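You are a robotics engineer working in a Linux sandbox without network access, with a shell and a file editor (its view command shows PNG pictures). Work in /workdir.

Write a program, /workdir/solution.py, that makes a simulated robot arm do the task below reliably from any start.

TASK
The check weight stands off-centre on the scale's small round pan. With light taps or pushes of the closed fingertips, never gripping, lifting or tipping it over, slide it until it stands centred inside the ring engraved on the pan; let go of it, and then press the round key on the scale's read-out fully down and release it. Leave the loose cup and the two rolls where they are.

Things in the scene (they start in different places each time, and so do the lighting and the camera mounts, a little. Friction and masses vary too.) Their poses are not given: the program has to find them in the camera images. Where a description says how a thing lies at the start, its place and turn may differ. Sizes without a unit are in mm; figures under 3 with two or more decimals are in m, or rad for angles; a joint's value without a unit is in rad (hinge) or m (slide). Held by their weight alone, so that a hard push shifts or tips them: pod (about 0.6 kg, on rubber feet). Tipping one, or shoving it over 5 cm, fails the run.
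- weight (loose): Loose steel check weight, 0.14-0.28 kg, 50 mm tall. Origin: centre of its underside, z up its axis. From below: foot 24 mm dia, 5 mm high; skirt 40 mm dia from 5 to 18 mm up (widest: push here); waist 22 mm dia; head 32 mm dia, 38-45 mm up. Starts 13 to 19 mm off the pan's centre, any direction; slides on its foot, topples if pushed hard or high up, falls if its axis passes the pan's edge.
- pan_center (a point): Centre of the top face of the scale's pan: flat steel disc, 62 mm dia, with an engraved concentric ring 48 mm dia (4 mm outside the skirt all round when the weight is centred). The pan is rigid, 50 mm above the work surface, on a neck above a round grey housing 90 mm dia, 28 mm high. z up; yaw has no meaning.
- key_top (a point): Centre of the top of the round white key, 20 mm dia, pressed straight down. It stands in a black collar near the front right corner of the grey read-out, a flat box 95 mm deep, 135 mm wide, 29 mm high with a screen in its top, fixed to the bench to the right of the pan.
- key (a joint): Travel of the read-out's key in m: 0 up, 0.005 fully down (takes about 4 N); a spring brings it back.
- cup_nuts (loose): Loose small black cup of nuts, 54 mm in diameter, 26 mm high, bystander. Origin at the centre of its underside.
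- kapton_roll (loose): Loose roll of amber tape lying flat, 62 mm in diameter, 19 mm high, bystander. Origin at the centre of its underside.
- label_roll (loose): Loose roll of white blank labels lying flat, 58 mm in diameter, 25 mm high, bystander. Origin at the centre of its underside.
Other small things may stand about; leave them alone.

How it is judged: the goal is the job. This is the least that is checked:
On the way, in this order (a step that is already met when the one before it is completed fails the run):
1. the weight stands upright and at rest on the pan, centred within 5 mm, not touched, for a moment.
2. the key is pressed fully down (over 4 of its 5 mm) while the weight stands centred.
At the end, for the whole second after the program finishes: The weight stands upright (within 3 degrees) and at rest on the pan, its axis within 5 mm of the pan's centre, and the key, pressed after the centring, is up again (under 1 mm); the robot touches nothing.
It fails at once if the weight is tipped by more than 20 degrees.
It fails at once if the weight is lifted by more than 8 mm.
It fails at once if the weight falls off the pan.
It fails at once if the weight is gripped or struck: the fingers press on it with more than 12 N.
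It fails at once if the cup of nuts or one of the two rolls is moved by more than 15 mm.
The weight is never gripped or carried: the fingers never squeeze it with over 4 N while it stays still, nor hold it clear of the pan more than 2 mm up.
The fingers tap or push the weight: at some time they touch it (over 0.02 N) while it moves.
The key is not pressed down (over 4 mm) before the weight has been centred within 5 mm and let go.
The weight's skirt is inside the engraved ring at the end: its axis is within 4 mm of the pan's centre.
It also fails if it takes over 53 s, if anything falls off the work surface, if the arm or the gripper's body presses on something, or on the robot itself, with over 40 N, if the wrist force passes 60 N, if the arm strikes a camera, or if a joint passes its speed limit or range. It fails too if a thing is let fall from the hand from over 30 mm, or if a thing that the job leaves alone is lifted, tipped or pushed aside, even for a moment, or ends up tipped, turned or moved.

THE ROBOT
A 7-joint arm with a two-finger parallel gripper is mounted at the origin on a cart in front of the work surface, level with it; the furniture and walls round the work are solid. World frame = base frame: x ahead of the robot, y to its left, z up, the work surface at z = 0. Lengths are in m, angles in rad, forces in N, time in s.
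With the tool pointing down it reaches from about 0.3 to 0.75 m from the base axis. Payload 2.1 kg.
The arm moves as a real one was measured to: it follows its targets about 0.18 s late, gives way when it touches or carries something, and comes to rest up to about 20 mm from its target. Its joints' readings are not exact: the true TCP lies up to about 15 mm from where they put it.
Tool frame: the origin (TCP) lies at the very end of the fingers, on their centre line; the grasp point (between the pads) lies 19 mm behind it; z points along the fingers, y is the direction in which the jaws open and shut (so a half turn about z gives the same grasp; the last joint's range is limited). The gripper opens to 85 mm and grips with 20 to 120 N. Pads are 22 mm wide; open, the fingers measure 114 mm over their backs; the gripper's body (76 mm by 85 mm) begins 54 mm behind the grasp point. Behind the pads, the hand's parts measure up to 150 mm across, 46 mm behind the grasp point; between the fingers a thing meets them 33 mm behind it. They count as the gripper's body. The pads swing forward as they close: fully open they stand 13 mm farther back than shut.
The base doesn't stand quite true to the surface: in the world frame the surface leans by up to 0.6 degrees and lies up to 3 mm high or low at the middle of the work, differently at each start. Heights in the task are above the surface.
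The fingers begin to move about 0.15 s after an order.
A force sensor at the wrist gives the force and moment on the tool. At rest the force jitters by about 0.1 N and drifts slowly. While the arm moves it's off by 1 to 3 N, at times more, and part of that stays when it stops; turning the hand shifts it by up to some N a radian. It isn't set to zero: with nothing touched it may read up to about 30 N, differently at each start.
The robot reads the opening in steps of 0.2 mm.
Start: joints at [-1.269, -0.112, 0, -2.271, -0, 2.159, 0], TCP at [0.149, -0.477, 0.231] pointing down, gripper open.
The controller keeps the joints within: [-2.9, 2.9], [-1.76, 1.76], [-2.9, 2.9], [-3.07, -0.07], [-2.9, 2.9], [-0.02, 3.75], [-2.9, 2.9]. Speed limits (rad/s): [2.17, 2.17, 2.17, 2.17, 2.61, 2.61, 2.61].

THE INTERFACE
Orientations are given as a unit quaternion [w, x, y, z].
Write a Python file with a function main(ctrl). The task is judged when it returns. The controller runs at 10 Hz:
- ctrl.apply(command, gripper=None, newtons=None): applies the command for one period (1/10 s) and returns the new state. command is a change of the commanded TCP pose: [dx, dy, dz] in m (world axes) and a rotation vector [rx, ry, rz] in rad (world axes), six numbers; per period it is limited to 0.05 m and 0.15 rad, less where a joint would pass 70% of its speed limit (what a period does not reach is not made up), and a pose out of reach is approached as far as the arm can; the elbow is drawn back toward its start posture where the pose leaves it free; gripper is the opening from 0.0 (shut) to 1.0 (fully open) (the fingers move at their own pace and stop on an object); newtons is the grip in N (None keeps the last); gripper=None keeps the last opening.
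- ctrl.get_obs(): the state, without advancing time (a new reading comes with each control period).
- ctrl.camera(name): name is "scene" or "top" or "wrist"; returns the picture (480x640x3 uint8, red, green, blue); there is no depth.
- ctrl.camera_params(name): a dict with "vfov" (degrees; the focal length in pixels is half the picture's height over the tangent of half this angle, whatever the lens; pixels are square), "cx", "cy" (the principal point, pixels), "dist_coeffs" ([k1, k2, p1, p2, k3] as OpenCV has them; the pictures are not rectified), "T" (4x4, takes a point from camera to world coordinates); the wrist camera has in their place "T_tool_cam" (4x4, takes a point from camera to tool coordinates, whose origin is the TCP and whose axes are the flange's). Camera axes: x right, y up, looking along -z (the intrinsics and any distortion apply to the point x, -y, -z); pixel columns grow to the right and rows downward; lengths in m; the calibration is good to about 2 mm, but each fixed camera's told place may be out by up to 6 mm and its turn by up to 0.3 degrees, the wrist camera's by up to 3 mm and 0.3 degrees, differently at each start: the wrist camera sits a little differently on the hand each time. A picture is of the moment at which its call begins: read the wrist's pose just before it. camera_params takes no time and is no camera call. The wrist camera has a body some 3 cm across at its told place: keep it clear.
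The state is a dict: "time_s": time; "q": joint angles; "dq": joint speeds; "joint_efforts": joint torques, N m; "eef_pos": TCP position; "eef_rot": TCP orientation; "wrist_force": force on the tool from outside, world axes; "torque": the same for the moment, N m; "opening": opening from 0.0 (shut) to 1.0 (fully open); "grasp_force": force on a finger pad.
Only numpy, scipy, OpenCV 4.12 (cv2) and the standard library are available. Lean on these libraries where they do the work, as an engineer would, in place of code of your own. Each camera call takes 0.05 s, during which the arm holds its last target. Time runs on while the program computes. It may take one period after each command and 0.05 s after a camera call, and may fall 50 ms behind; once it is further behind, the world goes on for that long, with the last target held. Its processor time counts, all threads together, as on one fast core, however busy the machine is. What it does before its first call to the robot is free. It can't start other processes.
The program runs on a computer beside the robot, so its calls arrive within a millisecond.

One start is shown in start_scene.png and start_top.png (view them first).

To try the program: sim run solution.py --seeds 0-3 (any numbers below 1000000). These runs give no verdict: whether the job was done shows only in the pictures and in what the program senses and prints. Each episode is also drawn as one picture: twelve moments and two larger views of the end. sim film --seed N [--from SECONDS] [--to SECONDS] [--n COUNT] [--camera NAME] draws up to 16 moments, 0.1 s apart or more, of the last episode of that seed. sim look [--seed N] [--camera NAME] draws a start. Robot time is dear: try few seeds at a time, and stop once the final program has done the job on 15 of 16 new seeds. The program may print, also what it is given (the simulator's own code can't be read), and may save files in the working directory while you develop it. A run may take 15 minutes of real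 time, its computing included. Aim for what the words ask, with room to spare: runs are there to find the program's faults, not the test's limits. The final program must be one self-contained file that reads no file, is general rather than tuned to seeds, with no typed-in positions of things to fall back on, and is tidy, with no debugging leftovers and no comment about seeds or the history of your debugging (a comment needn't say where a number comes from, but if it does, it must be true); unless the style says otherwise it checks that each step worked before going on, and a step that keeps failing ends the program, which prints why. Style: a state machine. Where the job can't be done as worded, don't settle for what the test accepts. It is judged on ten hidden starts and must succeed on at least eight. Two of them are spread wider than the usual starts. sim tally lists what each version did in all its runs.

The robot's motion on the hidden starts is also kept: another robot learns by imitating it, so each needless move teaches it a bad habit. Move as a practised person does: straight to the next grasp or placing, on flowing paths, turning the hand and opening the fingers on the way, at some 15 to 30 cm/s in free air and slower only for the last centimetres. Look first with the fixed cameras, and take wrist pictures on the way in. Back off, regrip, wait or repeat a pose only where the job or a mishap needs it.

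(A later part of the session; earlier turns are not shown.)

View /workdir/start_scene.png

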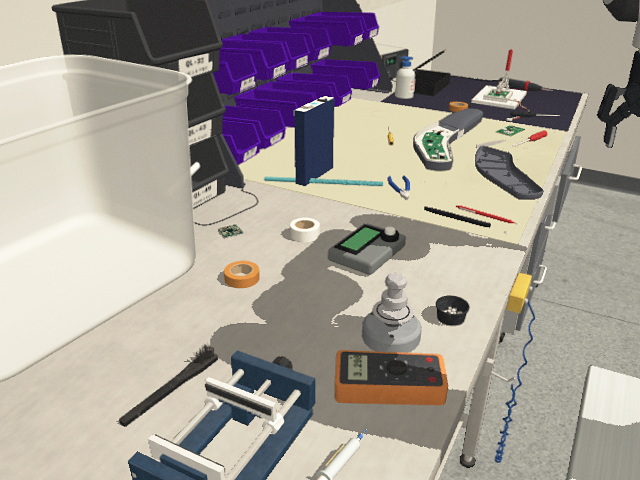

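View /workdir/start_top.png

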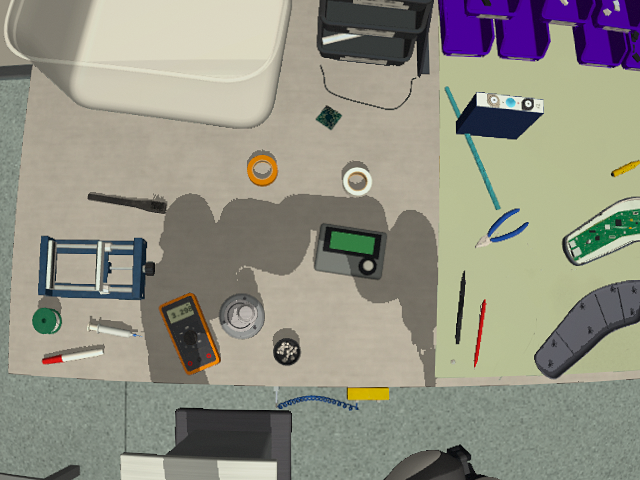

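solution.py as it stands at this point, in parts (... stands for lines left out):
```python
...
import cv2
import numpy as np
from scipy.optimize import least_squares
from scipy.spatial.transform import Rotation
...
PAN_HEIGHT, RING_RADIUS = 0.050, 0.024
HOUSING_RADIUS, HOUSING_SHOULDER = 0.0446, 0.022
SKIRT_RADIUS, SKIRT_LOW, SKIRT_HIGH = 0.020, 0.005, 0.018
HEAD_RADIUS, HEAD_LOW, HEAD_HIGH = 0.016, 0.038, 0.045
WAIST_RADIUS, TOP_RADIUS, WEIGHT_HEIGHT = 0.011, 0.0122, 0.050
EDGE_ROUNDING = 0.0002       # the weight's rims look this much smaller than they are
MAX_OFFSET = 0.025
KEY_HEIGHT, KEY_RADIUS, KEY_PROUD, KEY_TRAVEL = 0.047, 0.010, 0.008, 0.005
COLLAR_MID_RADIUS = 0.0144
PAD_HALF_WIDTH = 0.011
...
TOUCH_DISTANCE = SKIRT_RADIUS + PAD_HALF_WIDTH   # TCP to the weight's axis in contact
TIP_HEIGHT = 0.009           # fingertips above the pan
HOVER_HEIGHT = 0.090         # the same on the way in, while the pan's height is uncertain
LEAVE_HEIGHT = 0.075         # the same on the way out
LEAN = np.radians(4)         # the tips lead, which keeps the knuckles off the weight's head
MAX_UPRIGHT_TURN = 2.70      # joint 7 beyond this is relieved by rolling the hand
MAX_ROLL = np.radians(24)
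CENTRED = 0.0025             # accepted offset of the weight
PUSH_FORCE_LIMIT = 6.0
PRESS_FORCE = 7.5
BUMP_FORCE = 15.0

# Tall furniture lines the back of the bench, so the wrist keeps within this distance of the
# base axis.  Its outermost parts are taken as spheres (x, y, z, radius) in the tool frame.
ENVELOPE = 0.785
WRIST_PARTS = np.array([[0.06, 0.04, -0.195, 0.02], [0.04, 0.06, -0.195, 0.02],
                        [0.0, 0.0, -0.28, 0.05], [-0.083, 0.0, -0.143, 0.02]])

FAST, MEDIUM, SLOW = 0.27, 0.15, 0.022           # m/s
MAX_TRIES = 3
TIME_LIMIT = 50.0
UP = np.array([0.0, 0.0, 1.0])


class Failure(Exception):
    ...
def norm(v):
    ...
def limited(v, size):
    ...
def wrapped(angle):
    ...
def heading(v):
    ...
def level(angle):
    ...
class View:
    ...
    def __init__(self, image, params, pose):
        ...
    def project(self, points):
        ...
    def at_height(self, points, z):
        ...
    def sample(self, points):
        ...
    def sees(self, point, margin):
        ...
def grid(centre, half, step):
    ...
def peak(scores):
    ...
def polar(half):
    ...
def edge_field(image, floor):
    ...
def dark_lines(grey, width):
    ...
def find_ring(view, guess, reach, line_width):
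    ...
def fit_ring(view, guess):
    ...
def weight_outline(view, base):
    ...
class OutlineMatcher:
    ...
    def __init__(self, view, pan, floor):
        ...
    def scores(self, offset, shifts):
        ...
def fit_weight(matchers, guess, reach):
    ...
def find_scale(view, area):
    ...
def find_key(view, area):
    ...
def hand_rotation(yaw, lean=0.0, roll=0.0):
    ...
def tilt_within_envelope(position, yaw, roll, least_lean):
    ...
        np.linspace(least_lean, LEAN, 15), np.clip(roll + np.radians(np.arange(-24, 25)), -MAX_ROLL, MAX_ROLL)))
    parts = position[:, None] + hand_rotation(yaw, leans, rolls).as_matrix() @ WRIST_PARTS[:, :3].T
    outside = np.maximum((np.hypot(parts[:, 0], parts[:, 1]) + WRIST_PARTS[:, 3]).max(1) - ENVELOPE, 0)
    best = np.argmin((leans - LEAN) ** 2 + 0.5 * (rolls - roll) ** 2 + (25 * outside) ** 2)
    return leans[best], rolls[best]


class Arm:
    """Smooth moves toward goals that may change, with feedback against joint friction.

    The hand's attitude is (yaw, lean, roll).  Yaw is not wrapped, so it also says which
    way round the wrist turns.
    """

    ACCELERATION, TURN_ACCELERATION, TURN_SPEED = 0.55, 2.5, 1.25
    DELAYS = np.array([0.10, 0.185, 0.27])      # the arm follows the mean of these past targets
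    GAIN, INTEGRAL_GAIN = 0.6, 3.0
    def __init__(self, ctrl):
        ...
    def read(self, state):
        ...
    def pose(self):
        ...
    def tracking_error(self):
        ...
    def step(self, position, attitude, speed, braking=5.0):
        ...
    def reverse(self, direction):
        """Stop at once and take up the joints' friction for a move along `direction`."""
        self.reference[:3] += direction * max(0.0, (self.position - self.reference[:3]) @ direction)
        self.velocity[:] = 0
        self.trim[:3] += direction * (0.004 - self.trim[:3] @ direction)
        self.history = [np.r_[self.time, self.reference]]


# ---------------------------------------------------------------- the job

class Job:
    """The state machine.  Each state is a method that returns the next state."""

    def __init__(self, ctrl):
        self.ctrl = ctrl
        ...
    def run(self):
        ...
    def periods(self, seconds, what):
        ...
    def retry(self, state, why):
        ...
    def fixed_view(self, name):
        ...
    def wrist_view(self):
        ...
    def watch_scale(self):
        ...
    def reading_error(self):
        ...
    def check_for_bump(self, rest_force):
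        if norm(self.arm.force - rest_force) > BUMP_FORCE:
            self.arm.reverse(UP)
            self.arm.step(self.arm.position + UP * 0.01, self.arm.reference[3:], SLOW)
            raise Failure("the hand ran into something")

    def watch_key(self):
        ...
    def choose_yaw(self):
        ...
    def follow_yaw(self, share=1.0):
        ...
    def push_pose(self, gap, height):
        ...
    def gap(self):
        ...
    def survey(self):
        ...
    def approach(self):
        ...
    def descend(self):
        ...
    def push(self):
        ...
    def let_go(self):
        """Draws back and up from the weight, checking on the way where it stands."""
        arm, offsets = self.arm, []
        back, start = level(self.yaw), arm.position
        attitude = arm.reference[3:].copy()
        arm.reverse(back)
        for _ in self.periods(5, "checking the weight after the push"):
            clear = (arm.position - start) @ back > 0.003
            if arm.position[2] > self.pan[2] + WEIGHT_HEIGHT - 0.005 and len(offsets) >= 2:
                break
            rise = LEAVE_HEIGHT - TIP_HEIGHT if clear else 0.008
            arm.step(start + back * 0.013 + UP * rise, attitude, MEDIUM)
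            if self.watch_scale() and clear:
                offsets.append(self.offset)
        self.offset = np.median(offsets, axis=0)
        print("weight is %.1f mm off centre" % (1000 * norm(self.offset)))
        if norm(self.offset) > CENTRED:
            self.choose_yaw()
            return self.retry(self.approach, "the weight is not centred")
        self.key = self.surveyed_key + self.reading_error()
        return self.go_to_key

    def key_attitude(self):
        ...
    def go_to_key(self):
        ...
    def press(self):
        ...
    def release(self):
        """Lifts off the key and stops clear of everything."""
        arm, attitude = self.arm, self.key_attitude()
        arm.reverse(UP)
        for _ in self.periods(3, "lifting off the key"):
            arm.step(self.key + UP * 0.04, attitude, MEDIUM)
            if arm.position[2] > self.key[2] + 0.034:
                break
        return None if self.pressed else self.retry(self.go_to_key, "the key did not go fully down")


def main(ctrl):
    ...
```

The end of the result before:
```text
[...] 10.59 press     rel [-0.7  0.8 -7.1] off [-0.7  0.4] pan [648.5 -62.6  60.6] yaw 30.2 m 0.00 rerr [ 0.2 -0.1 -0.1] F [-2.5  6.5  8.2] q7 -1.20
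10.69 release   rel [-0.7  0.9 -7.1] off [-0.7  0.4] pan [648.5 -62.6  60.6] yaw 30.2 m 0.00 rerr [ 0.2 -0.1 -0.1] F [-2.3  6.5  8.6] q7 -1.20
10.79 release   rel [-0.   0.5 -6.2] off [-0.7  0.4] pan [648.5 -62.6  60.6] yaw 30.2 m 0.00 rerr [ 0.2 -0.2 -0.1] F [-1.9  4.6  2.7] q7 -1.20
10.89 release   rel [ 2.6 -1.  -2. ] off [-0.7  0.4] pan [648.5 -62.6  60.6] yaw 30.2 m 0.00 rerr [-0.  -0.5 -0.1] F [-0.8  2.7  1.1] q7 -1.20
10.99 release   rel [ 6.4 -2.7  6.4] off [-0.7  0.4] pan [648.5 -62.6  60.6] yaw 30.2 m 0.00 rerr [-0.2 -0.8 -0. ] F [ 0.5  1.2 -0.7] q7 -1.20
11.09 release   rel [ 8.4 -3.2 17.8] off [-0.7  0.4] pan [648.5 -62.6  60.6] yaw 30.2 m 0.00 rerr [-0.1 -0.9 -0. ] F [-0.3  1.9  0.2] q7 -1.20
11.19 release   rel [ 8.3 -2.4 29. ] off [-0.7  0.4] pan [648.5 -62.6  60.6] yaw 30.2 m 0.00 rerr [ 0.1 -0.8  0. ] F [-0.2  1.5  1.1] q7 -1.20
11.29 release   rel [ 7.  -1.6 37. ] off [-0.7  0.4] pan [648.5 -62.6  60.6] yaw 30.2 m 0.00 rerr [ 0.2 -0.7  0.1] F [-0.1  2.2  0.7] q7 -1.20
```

```bash
cd /workdir; cat > plant.py <<'E'
import numpy as np,pickle
from scipy.spatial.transform import Rotation as Rot
DH=[(0,.333,0),(0,0,-1),(0,.316,1),(.0825,0,1),(-.0825,.384,-1),(0,0,1),(.088,0,1)]
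MASS=[4.97,.65,3.23,3.59,1.23,1.67,2.0]
COM=np.array([[0,0,-.05],[0,-.03,0],[.028,.039,-.067],[-.053,.104,.027],[-.012,.041,-.038],[.06,-.014,-.01],[0,0,.13]])
def frames(q):
    T=np.eye(4);F=[]
    for (a,d,al),t in zip(DH,q):
        ca,sa=np.cos(al*np.pi/2),np.sin(al*np.pi/2);c,s=np.cos(t),np.sin(t)
        T=T@np.array([[c,-s,0,a],[s*ca,c*ca,-sa,-d*sa],[s*sa,c*sa,ca,d*ca],[0,0,0,1]]);F.append(T)
    return np.array(F)
def jac(F,p,n=7):
    J=np.r_[np.cross(F[:,:3,2],p-F[:,:3,3]).T,F[:,:3,2].T];J[:,n:]=0;return J
def tcp(F,d=.2804): return F[6,:3,3]+d*F[6,:3,2]
class Plant:
    def __init__(s,q,tf=(.7,1.2,.6,.95,.6,.53,.3),sag=2.,delay=.03,kx=400,ds=1.):
        s.q=np.array(q,float);s.qc=s.q.copy();s.v=np.zeros(7);s.t=0;s.tf=np.array(tf);s.sag=sag;s.hist=[(-9,s.qc.copy())];s.delay=delay;s.kx=kx;s.ds=ds
        F=frames(q);s.p=tcp(F);s.R=Rot.from_matrix(F[6,:3,:3])
    def run(s,T):
        h=.005
        for i in range(round(T/h)):
            if i%10==0:
                F=frames(s.q);J=jac(F,tcp(F,.107));M=np.eye(7)*.1
                for k in range(7):
                    Jk=jac(F,F[k,:3,3]+F[k,:3,:3]@COM[k],k+1);M+=MASS[k]*Jk[:3].T@Jk[:3]+.01*Jk[3:].T@Jk[3:]
                K=J.T@np.diag([s.kx]*3+[15]*3)@J+np.diag([40,30,50,25,35,25,10]);D=s.ds*(J.T@np.diag([37]*3+[2]*3)@J+np.diag([4,6,5,5,3,2,1]))
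                A=M/h+D;Ai=np.linalg.inv(A);g=-s.sag*J[2];dg=np.diag(Ai);f=np.zeros(7)
            qc=[x for t,x in s.hist[-4:] if t<=s.t-s.delay+1e-9][-1]
            v0=Ai@(M@s.v/h+K@(qc-s.q)+g)
            for _ in range(6): f=np.clip(f-.7*(v0+Ai@f)/dg,-s.tf,s.tf)
            s.v=v0+Ai@f;s.q=s.q+s.v*h;s.t+=h
    def get_obs(s):
        F=frames(s.q);return dict(time_s=s.t,q=s.q.copy(),eef_pos=tcp(F),eef_rot=Rot.from_matrix(F[6,:3,:3]).as_quat(scalar_first=True),wrist_force=np.zeros(3),opening=0.)
    def apply(s,c,gripper=None):
        s.p=s.p+c[:3];s.R=Rot.from_rotvec(c[3:])*s.R
        for i in range(3):
            F=frames(s.qc);J=jac(F,tcp(F));Jp=np.linalg.pinv(J)
            s.qc=s.qc+Jp@np.r_[s.p-tcp(F),(s.R*Rot.from_matrix(F[6,:3,:3]).inv()).as_rotvec()]
            if i==0: s.qc+=(np.eye(7)-Jp@J)[:,2]*(-s.qc[2])*.1
        s.hist.append((s.t,s.qc.copy()));s.run(.1);return s.get_obs()
if __name__=='__main__':
    from scipy.optimize import least_squares
    np.set_printoptions(precision=2,suppress=True,linewidth=200)
    L=pickle.load(open('d/e0.pk','rb'))['L']
    def res(x):
        P=Plant([-1.269,-.112,0,-2.271,0,2.159,0],x[:7],x[7],.02,x[8]*400,x[9]);r=[];p=np.array([0.14825482,-0.47621393,0.23010721]);R=Rot.from_quat([-0.00080622,0.80536309,-0.59278026,-0.00109826],scalar_first=True)
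        for o in L:
            if o['time_s']-P.t>.12:P.run(.05)
            Rn=Rot.from_quat(o['cr']);m=P.apply(np.r_[o['cp']-p,(Rn*R.inv()).as_rotvec()]);p,R=o['cp'],Rn
            r.append(np.r_[(m['eef_pos']-o['eef_pos'])*1e3,np.degrees((Rot.from_quat(m['eef_rot'],scalar_first=True)*Rot.from_quat(o['eef_rot'],scalar_first=True).inv()).as_rotvec())*3])
        return np.array(r).ravel()
    x=[.7,1.2,.6,.95,.6,.53,.3,2,1,1];print(res(x).reshape(-1,6).std(0))
    s=least_squares(res,x,diff_step=.03,max_nfev=10,loss='soft_l1');print(s.x,s.fun.reshape(-1,6).std(0),s.fun.reshape(-1,6).mean(0))
E
OMP_NUM_THREADS=1 timeout 900 python3 plant.py
```

```text
[7.26 5.5  2.66 0.4  0.41 2.81]
[0.8  0.95 1.08 1.   0.98 0.58 0.52 2.29 0.75 1.52] [1.82 0.88 1.23 0.26 0.41 0.73] [-0.84  0.09  0.46  0.14  0.61  0.14]
```

```bash
cd /workdir; cp solution.py v2.py; python3 - <<'E'
s=open('solution.py').read()
def rep(a,b):
    global s
    assert s.count(a)==1,a
    s=s.replace(a,b)
def between(a,b,new):
    global s
    i=s.index(a); j=s.index(b,i); s=s[:i]+new+s[j:]
between("class Arm:","# ---------------------------------------------------------------- the job",'''def jacobian(joints, overhang):
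    """The arm's Jacobian for the point `overhang` beyond the flange."""
    frame, axes, origins = np.eye(4), [], []
    for (a, d, twist), angle in zip(LINKS, joints):
        c, s, ct, st = np.cos(angle), np.sin(angle), np.cos(twist), np.sin(twist)
        frame = frame @ np.array([[c, -s, 0, a], [s * ct, c * ct, -st, -d * st],
                                  [s * st, c * st, ct, d * ct], [0, 0, 0, 1]])
        axes.append(frame[:3, 2])
        origins.append(frame[:3, 3])
    point = origins[-1] + overhang * axes[-1]
    return np.vstack([np.cross(axes, point - np.array(origins)).T, np.transpose(axes)])


class Arm:
    """Smooth moves toward goals that may change, with the joints' friction compensated.

    The hand's attitude is (yaw, lean, roll).  Yaw is not wrapped, so it also says which
    way round the wrist turns.
    """

    ACCELERATION, TURN_ACCELERATION, TURN_SPEED = 0.55, 2.5, 1.25
    DELAYS = np.array([0.09, 0.18, 0.27])       # the arm follows the mean of these past targets
    GAIN, INTEGRAL_GAIN = 0.5, 2.0
    FRICTION_SHARE = 0.9                        # of the model's friction, fed forward
    REVERSAL = 0.0015                           # joint travel over which its friction builds up

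    def __init__(self, ctrl):
        self.ctrl = ctrl
        self.read(ctrl.get_obs())
        yaw = heading(self.rotation.apply([1, 0, 0]))
        self.reference = np.r_[self.position, yaw, 0.0, 0.0]
        self.velocity = np.zeros(6)
        self.trim = np.zeros(6)
        self.sliding = np.zeros(7)              # the way each joint last moved, -1 to 1
        self.commanded = (self.position, self.rotation)
        self.history = [np.r_[self.time, self.reference]]
        self.period = 0.1

    def read(self, state):
        self.time = state["time_s"]
        self.joints = np.array(state["q"])
        self.position = np.array(state["eef_pos"])
        self.rotation = Rotation.from_quat(np.roll(state["eef_rot"], -1))
        self.force = np.array(state["wrist_force"])
        self.opening = state["opening"]

    def pose(self):
        pose = np.eye(4)
        pose[:3, :3], pose[:3, 3] = self.rotation.as_matrix(), self.position
        return pose

    def advance_reference(self, goal, speed, braking):
        """Moves the reference one period toward the goal; returns its shift and turn."""
        dt, left = self.period, goal - self.reference
        for part, top, rate, gain in ((slice(0, 3), speed, self.ACCELERATION, braking),
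                                      (slice(3, 6), self.TURN_SPEED, self.TURN_ACCELERATION, 5.0)):
            wanted = limited(left[part] * gain, min(top, np.sqrt(1.2 * rate * norm(left[part]))))
            self.velocity[part] += limited(wanted - self.velocity[part], rate * dt)
        self.velocity[3:] = limited(self.velocity[3:], 0.135 / dt)
        before = hand_rotation(*self.reference[3:])
        self.reference = self.reference + self.velocity * dt
        return np.r_[self.velocity[:3] * dt, (hand_rotation(*self.reference[3:]) * before.inv()).as_rotvec()]

    def feedforward(self, motion):
        """The offset of the target that just overcomes friction and sag for this motion."""
        tip, flange = jacobian(self.joints, TOOL_LENGTH), jacobian(self.joints, 0.0)
        self.sliding = np.clip(self.sliding + np.linalg.pinv(tip) @ motion / self.REVERSAL, -1, 1)
        stiffness = flange.T @ np.diag(FLANGE_STIFFNESS) @ flange + np.diag(JOINT_STIFFNESS)
        torque = self.FRICTION_SHARE * JOINT_FRICTION * self.sliding + SAG_FORCE * flange[2]
        return tip @ np.linalg.solve(stiffness, torque)

    def feedback(self):
        """Correction for where the arm is, against where its lag alone would leave it."""
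        past = np.array(self.history[-8:])
        times = self.time - self.DELAYS - (self.period - 0.1) / 2
        due = np.array([np.interp(times, past[:, 0], column).mean() for column in past[:, 1:].T])
        error = np.r_[limited(due[:3] - self.position, 0.006),
                      limited((hand_rotation(*due[3:]) * self.rotation.inv()).as_rotvec(), 0.03)]

        # The lag is only predicted well at low speed, so the integral fades at high speed.
        behind = self.reference - due
        trust = 1 / (1 + (norm(behind[:3]) / 0.015) ** 2 + (norm(behind[3:]) / 0.06) ** 2)
        self.trim += self.INTEGRAL_GAIN * self.period * trust * error
        self.trim = np.r_[limited(self.trim[:3], 0.025), limited(self.trim[3:], 0.06)]
        return self.trim + self.GAIN * error

    def step(self, position, attitude, speed, braking=5.0):
        """One period toward the goal; near it the speed is `braking` times the distance left."""
        correction = self.feedback()
        correction += self.feedforward(self.advance_reference(np.r_[position, attitude], speed, braking))
        last_position, last_rotation = self.commanded
        target = Rotation.from_rotvec(correction[3:]) * hand_rotation(*self.reference[3:])
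        shift = limited(self.reference[:3] + correction[:3] - last_position, 0.049)
        turn = limited((target * last_rotation.inv()).as_rotvec(), 0.148)
        self.commanded = (last_position + shift, Rotation.from_rotvec(turn) * last_rotation)
        before = self.time
        self.read(self.ctrl.apply(np.r_[shift, turn], gripper=0.0))
        self.period = float(np.clip(self.time - before, 0.1, 0.15))
        self.history.append(np.r_[self.time, self.reference])

    def halt(self):
        """Gives up the part of the move that the arm has not made yet."""
        self.reference[:3] = self.position
        self.velocity[:] = 0
        self.history = [np.r_[self.time, self.reference]]


''')
rep("FAST, MEDIUM, SLOW","""# The arm: links as (a, d, twist) in the modified Denavit-Hartenberg form, and an
# approximate model of how its controller gives way.
LINKS = np.array([[0, 0.333, 0], [0, 0, -1], [0, 0.316, 1], [0.0825, 0, 1],
                  [-0.0825, 0.384, -1], [0, 0, 1], [0.088, 0.107, 1]]) * [1, 1, np.pi / 2]
TOOL_LENGTH = 0.1734
JOINT_STIFFNESS = np.array([40.0, 30.0, 50.0, 25.0, 35.0, 25.0, 10.0])
FLANGE_STIFFNESS = np.array([300.0, 300.0, 300.0, 15.0, 15.0, 15.0])
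JOINT_FRICTION = np.array([0.8, 0.95, 1.0, 1.0, 0.9, 0.55, 0.45])
SAG_FORCE = 2.3

FAST, MEDIUM, SLOW""")
rep("self.arm.reverse(UP)","self.arm.halt()");rep("arm.reverse(back)","arm.halt()");rep("arm.reverse(UP)","arm.halt()")
open('solution.py','w').write(s)
E
cat > off.py <<'E'
import sys,importlib,numpy as np,io,contextlib
from plant import *
from multiprocessing import Pool
np.set_printoptions(precision=1,suppress=True,linewidth=200)
def one(a,verbose=False):
    mod,seed,kw=a;S=importlib.import_module(mod);r=np.random.default_rng(seed)
    for k,v in kw.items(): setattr(S.Arm,k,v)
    pan=np.array([r.uniform(.44,.69),r.uniform(-.22,0),.05]);an=r.uniform(-np.pi,np.pi);off=S.level(an)*r.uniform(.013,.019);key=np.array([r.uniform(.4,.6),pan[1]-r.uniform(.18,.3),.047]);err=r.uniform(-.01,.01,3)
    W=dict(off=off);log=[]
    class C(Plant):
        def camera_params(s,n): return None
        def apply(s,c,gripper=None):
            o=Plant.apply(s,c);s.upd();st=sys._getframe(2).f_code.co_name
            b=S.level(j.yaw);log.append((st,s.t,*(np.array([b,np.cross(S.UP,b),S.UP])@(o['eef_pos']-pan-W['off'])-[.031,0,0]),*(o['eef_pos']-key),o['q'][6],W['off']@b))
            z=o['eef_pos'][2]-key[2]
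            if z<0 and np.linalg.norm(o['eef_pos']-key)<.03: o['wrist_force']=np.array([0,0,2-400*z if z>-.005 else 10]);o['eef_pos'][2]=max(o['eef_pos'][2],key[2]-.005)
            return o
        def upd(s):
            F=frames(s.q);p=tcp(F);b=F[6,:3,0]*[1,1,0];b/=np.linalg.norm(b);d=p-pan-W['off'];g=d@b-.031
            if -.02<g<0 and d[2]<.018 and abs(d@np.cross(S.UP,b))<.02: W['off']=W['off']+b*g
    P=C([-1.269,-.112,0,-2.271,0,2.159,0],np.array([.8,.95,1.08,1,.98,.58,.52])*r.uniform(.75,1.3,7),r.uniform(0,4),.02,300,1.52)
    class J(S.Job):
        def survey(s):
            s.pan=s.surveyed_pan=pan+err;s.key=s.surveyed_key=key+err+r.uniform(-.003,.003,3);s.offset=S.level(an+r.normal()*.1)*.015;s.choose_yaw();return s.approach
        def watch_scale(s):
            s.pan=pan+r.normal(size=3)*.0001;s.offset=W['off']+r.normal(size=3)*[.00015,.00015,0];s.tracking=True;P.run(.05);return True
        def watch_key(s): s.key=np.r_[key[:2],s.key[2]];P.run(.05);return True
    j=J(P)
    with contextlib.redirect_stdout(io.StringIO()) as out:
        try: j.run()
        except S.Failure as e: print('FAIL',e)
    if 'FAIL' in out.getvalue() or 'again' in out.getvalue(): print(seed,out.getvalue())
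    if verbose:
        for l in log: print('%-9s %.2f'%l[:2],np.array(l[2:8])*1e3,'%.2f %.1f'%(l[8],l[9]*1e3))
    g=lambda *n:np.array([l[1:] for l in log if l[0] in n])
    d,p,k,lg=g('descend','push'),g('push'),g('press'),g('let_go');c=p[p[:,1]<.002];dd=g('descend')
    v=-np.diff(p[:,1]+p[:,8])/np.diff(p[:,0]);kk=k[k[:,6]<.003]
    return [P.t,dd[-1,0]-dd[0,0],p[-1,0]-p[0,0],k[-1,0]-k[0,0],d[:,3].min()*1e3,abs(c[:,3]-.009).max()*1e3,abs(c[:,2]).max()*1e3,dd[dd[:,3]<.055,1].min()*1e3,v[p[1:,1]<.002].max()*1e3,v[:-2].min()*1e3,np.linalg.norm(W['off'])*1e3,np.hypot(kk[:,4],kk[:,5]).max()*1e3,max(abs(l[8]) for l in log)*10]
def ev(mod,n=32,**kw):
    with Pool(4) as p: R=np.array(p.map(one,[(mod,s,kw) for s in range(n)]))
    print(mod,kw);print('  mean',R.mean(0));print('  min ',R.min(0));print('  max ',R.max(0))
if __name__=='__main__':
    print('T tdesc tpush tpress zmin zerr lat gapmin vmax vmin off keylat q7')
    ev('v2');ev('solution');ev('solution',FRICTION_SHARE=.7);ev('solution',REVERSAL=.003);ev('solution',GAIN=.9);ev('solution',INTEGRAL_GAIN=3.)
E
OMP_NUM_THREADS=1 python3 off.py
```

```text
T tdesc tpush tpress zmin zerr lat gapmin vmax vmin off keylat q7
v2 {}
  mean [10.   1.2  1.5  1.6  7.7  1.9  1.9 13.  24.2 11.9  0.6  2.3 18.2]
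  min  [ 8.9  1.   1.2  1.4  5.4  1.1  0.5 11.4 19.8  4.4  0.1  0.5  5.7]
  max  [11.1  1.6  1.8  1.8  9.2  3.6  4.2 16.7 28.7 22.2  1.2  6.  28.1]
solution {}
  mean [ 9.9  1.2  1.5  1.6  8.8  1.7  1.6 11.2 23.3 10.3  0.6  2.9 18.2]
  min  [ 8.8  1.   1.2  1.4  7.4  0.5  0.3  8.  18.1  2.2  0.   0.8  5.7]
  max  [11.1  1.5  1.8  1.8  9.5  3.5  3.8 15.4 36.8 16.5  1.1  5.  28. ]
solution {'FRICTION_SHARE': 0.7}
  mean [10.   1.3  1.5  1.6  8.5  1.8  1.8 11.4 23.  10.3  0.6  3.1 18.2]
  min  [ 8.9  1.   1.3  1.5  6.8  0.2  0.5  8.8 16.9  2.3  0.1  0.7  5.7]
  max  [11.   1.5  1.8  1.8  9.3  3.7  4.3 16.3 32.9 17.8  1.2  4.9 28. ]
solution {'REVERSAL': 0.003}
  mean [ 9.9  1.2  1.5  1.6  8.9  1.8  1.8 11.3 22.6 10.7  0.7  2.6 18.2]
  min  [ 8.8  1.   1.2  1.4  7.3  0.5  0.3  7.9 17.3  2.5  0.2  0.9  5.7]
  max  [11.1  1.5  1.8  1.8  9.7  3.   4.1 15.2 34.4 16.2  1.1  4.8 28. ]
solution {'GAIN': 0.9}
  mean [ 9.9  1.2  1.5  1.6  8.9  1.8  1.3 11.8 24.2 10.5  0.6  2.2 18.2]
  min  [ 8.8  1.   1.3  1.5  7.8  0.7  0.3  8.5 20.8  4.1  0.2  0.4  5.7]
  max  [11.   1.5  1.8  1.8  9.4  3.1  3.3 14.6 35.2 16.   1.1  4.1 28. ]
solution {'INTEGRAL_GAIN': 3.0}
  mean [ 9.9  1.2  1.5  1.6  8.8  1.8  1.7 11.6 23.7 10.8  0.5  2.9 18.2]
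  min  [ 8.8  1.   1.2  1.4  6.7  0.5  0.3  8.6 18.6  3.7  0.   1.1  5.7]
  max  [11.   1.5  1.8  1.8  9.3  3.2  4.5 15.  35.3 16.   0.9  4.4 27.9]
```

```bash
cd /workdir; cat > o2.py <<'E'
from off import *
with Pool(4) as p: R=np.array(p.map(one,[('solution',s,dict(GAIN=.8,REVERSAL=.003)) for s in range(32)]))
print(R[:,[8,9]].T)
for s in (R[:,8].argmax(),R[:,9].argmin()):
  with contextlib.redirect_stdout(io.StringIO()) as o: one(('solution',s,dict(GAIN=.8,REVERSAL=.003)),True)
  print('\n'.join(l for l in o.getvalue().split('\n') if l[:4] in('desc','push','pres','let_','rele')));print()
E
OMP_NUM_THREADS=1 python3 o2.py
```

```text
[[21.5 22.7 22.5 23.6 22.7 29.4 25.5 20.1 25.6 35.3 21.4 20.1 21.8 20.  21.9 25.5 24.7 28.6 20.  22.4 22.3 23.6 23.3 20.8 21.6 21.2 25.4 20.6 20.9 22.8 23.  24.9]
 [11.1 10.  15.6 12.9 16.7  5.4 10.9 14.1  9.8  9.8 12.4 15.4  5.4  9.2 17.   9.1  8.8  8.4  9.2  9.7  5.7 14.3  8.5  9.1 15.   7.4 11.5 14.8 16.8 13.1 12.9  8.1]]
descend   2.75 [-28.5  10.4  92.  124.2 310.4  95. ] -0.60 17.7
descend   2.90 [ -9.2   7.8  86.7 141.3 319.8  89.7] -0.59 17.7
descend   3.05 [  3.3   4.4  82.3 153.2 324.7  85.3] -0.59 17.7
descend   3.20 [ 10.5   0.8  77.5 161.1 326.1  80.5] -0.59 17.7
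descend   3.35 [ 13.1  -1.2  66.4 164.4 326.2  69.4] -0.58 17.7
descend   3.50 [ 14.9  -0.9  50.  165.5 327.5  53. ] -0.58 17.7
descend   3.65 [ 14.8   0.5  34.7 164.6 328.6  37.7] -0.58 17.7
descend   3.80 [ 14.1   0.9  24.2 163.8 328.6  27.2] -0.58 17.7
descend   3.95 [ 13.    0.5  17.4 163.1 327.6  20.4] -0.58 17.7
descend   4.10 [ 11.9   0.1  13.9 162.5 326.6  16.9] -0.58 17.7
push      4.25 [ 11.2  -0.5  12.6 162.1 325.9  15.6] -0.60 17.7
push      4.40 [  9.7  -1.   12.  161.2 324.6  15. ] -0.61 17.7
push      4.55 [  7.2  -1.5  11.2 159.5 322.8  14.2] -0.62 17.7
push      4.70 [  4.1  -1.4  10.1 157.1 320.9  13.1] -0.62 17.7
push      4.85 [  0.5  -1.7   9.3 154.4 318.4  12.3] -0.63 17.7
push      5.00 [  0.   -1.9   9.1 151.  315.2  12.1] -0.63 13.6
push      5.15 [  0.   -2.5   9.3 147.2 311.4  12.3] -0.63 8.3
push      5.30 [ -0.   -2.4   9.5 144.  309.3  12.5] -0.63 4.3
push      5.45 [ -0.   -0.9   9.6 141.7 309.5  12.6] -0.63 2.6
push      5.60 [  0.    0.2   9.5 140.  309.6  12.5] -0.64 1.3
push      5.75 [ -0.    0.2   9.4 138.8 308.7  12.4] -0.64 -0.2
let_go    5.90 [  1.   -0.4  10.4 140.  308.8  13.4] -0.64 -0.2
let_go    6.05 [  7.4   0.9  13.9 144.3 313.6  16.9] -0.64 -0.2
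let_go    6.20 [ 11.6   2.4  18.1 146.7 317.4  21.1] -0.64 -0.2
let_go    6.35 [ 12.5   1.3  28.1 148.  317.1  31.1] -0.65 -0.2
let_go    6.50 [ 12.9  -0.6  44.7 149.6 315.8  47.7] -0.66 -0.2
let_go    6.65 [ 13.2  -1.7  60.8 150.5 315.1  63.8] -0.67 -0.2
press     8.30 [-276.3 -150.7   72.7    9.7   21.5   75.7] -1.29 -0.2
press     8.45 [-289.1 -155.6   64.8    2.6    9.8   67.8] -1.31 -0.2
press     8.60 [-297.4 -158.8   50.8   -2.2    2.3   53.8] -1.32 -0.2
press     8.75 [-298.7 -160.3   34.1   -2.2    0.3   37.1] -1.32 -0.2
press     8.85 [-298.5 -160.6   23.6   -2.     0.2   26.6] -1.32 -0.2
press     8.95 [-298.5 -160.6   14.7   -1.9    0.2   17.7] -1.32 -0.2
press     9.05 [-298.5 -160.3    8.3   -2.1    0.4   11.3] -1.32 -0.2
press     9.15 [-298.5 -160.2    4.5   -2.2    0.5    7.5] -1.32 -0.2
press     9.25 [-298.5 -160.2    2.5   -2.1    0.5    5.5] -1.32 -0.2
press     9.35 [-298.4 -160.4    1.1   -2.     0.4    4.1] -1.32 -0.2
press     9.45 [-298.4 -160.5   -0.3   -1.9    0.3    2.7] -1.32 -0.2
press     9.55 [-298.3 -160.6   -2.3   -1.8    0.3    0.7] -1.32 -0.2
press     9.65 [-298.3 -160.6   -4.7   -1.8    0.3   -1.7] -1.32 -0.2
press     9.75 [-298.3 -160.6   -7.2   -1.8    0.3   -4.2] -1.32 -0.2
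press     9.85 [-298.3 -160.5   -9.6   -1.8    0.4   -6.6] -1.32 -0.2
press     9.95 [-298.2 -160.5  -12.1   -1.8    0.4   -9.1] -1.32 -0.2
release   10.05 [-298.2 -160.7  -12.2   -1.7    0.3   -9.2] -1.32 -0.2
release   10.15 [-298.1 -161.3   -7.9   -1.2   -0.1   -4.9] -1.32 -0.2
release   10.25 [-298.  -161.5    0.5   -1.    -0.3    3.5] -1.32 -0.2
release   10.35 [-297.8 -162.2   11.6   -0.4   -0.6   14.6] -1.32 -0.2
release   10.45 [-297.4 -163.3   22.     0.6   -1.3   25. ] -1.32 -0.2
release   10.55 [-297.1 -164.1   29.7    1.3   -1.8   32.7] -1.32 -0.2
release   10.65 [-297.  -164.4   34.6    1.5   -1.9   37.6] -1.32 -0.2

descend   2.30 [ 59.6  -7.2 100.7 -12.  112.7 103.7] 1.54 14.1
descend   2.45 [ 45.7  -4.5  87.5  -4.8 124.9  90.5] 1.61 14.1
descend   2.60 [ 33.   -2.3  71.    2.  135.9  74. ] 1.66 14.1
descend   2.75 [ 23.9  -0.6  52.9   6.5 143.9  55.9] 1.69 14.1
descend   2.90 [ 19.4  -0.8  36.3   8.2 148.1  39.3] 1.72 14.1
descend   3.05 [ 17.1  -1.4  23.7   8.4 150.5  26.7] 1.73 14.1
descend   3.20 [ 14.8  -2.1  16.    8.6 152.9  19. ] 1.74 14.1
descend   3.35 [ 12.4  -2.6  12.6   8.9 155.3  15.6] 1.74 14.1
push      3.50 [ 10.   -2.1  12.   10.  157.5  15. ] 1.75 14.1
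push      3.65 [  6.7  -0.3  12.6  13.1 159.7  15.6] 1.76 14.1
push      3.80 [  3.7   1.6  12.5  16.2 161.7  15.5] 1.76 14.1
push      3.95 [  1.3   1.5  11.3  17.  164.   14.3] 1.77 14.1
push      4.10 [  0.    0.6  10.2  17.2 166.9  13.2] 1.77 12.6
push      4.25 [ -0.    0.2   9.8  18.  170.1  12.8] 1.78 9.4
push      4.40 [ -0.    0.7   9.7  19.2 172.8  12.7] 1.79 6.4
push      4.55 [ -0.    0.8   9.6  20.1 174.6  12.6] 1.79 4.4
push      4.70 [ -0.    0.9   9.3  20.5 175.6  12.3] 1.80 3.3
push      4.85 [ -0.    0.9   9.   20.8 176.4  12. ] 1.80 2.5
push      5.00 [ -0.    0.7   8.8  21.  177.2  11.8] 1.80 1.7
push      5.15 [ -0.    0.5   8.7  21.1 178.   11.7] 1.80 0.9
let_go    5.30 [  1.1   0.1   9.6  20.3 177.1  12.6] 1.79 0.9
let_go    5.45 [  7.6   0.8  12.8  18.5 170.9  15.8] 1.77 0.9
let_go    5.60 [ 12.5   1.   17.1  16.8 166.3  20.1] 1.76 0.9
let_go    5.75 [ 14.1  -0.3  27.3  15.  165.3  30.3] 1.75 0.9
let_go    5.90 [ 14.4  -0.6  43.8  14.6 165.1  46.8] 1.75 0.9
let_go    6.05 [ 13.9   1.4  59.9  16.6 164.8  62.9] 1.75 0.9
press     7.00 [145.5  41.5  70.8   3.8  27.8  73.8] 1.57 0.9
press     7.15 [160.3  45.4  61.8   1.8  12.7  64.8] 1.54 0.9
press     7.30 [169.1  47.1  46.9   0.    3.8  49.9] 1.53 0.9
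press     7.45 [170.8  47.7  30.2  -0.1   2.1  33.2] 1.53 0.9
press     7.55 [171.1  47.8  20.   -0.1   1.8  23. ] 1.53 0.9
press     7.65 [171.4  47.6  11.3  -0.4   1.5  14.3] 1.53 0.9
press     7.75 [171.6  47.1   4.8  -0.9   1.6   7.8] 1.52 0.9
press     7.85 [171.7  46.7   0.9  -1.3   1.6   3.9] 1.52 0.9
press     7.95 [171.9  46.6  -1.4  -1.5   1.5   1.6] 1.52 0.9
press     8.05 [172.   46.7  -2.9  -1.4   1.3   0.1] 1.52 0.9
press     8.15 [172.2  46.9  -4.4  -1.4   1.1  -1.4] 1.52 0.9
press     8.25 [172.4  47.   -6.2  -1.4   0.9  -3.2] 1.52 0.9
press     8.35 [172.5  46.9  -8.4  -1.4   0.8  -5.4] 1.52 0.9
press     8.45 [172.6  46.8 -10.9  -1.6   0.7  -7.9] 1.52 0.9
release   8.55 [172.6  46.1 -10.9  -2.2   0.9  -7.9] 1.52 0.9
release   8.65 [172.6  45.8  -6.6  -2.6   1.2  -3.6] 1.52 0.9
release   8.75 [172.5  45.9   1.6  -2.4   1.2   4.6] 1.52 0.9
release   8.85 [172.4  47.   11.8  -1.3   0.8  14.8] 1.52 0.9
release   8.95 [172.5  48.3  21.   -0.1   0.3  24. ] 1.52 0.9
release   9.05 [172.5  49.1  27.7   0.6  -0.1  30.7] 1.52 0.9
release   9.15 [172.6  49.3  32.3   0.8  -0.2  35.3] 1.52 0.9
```

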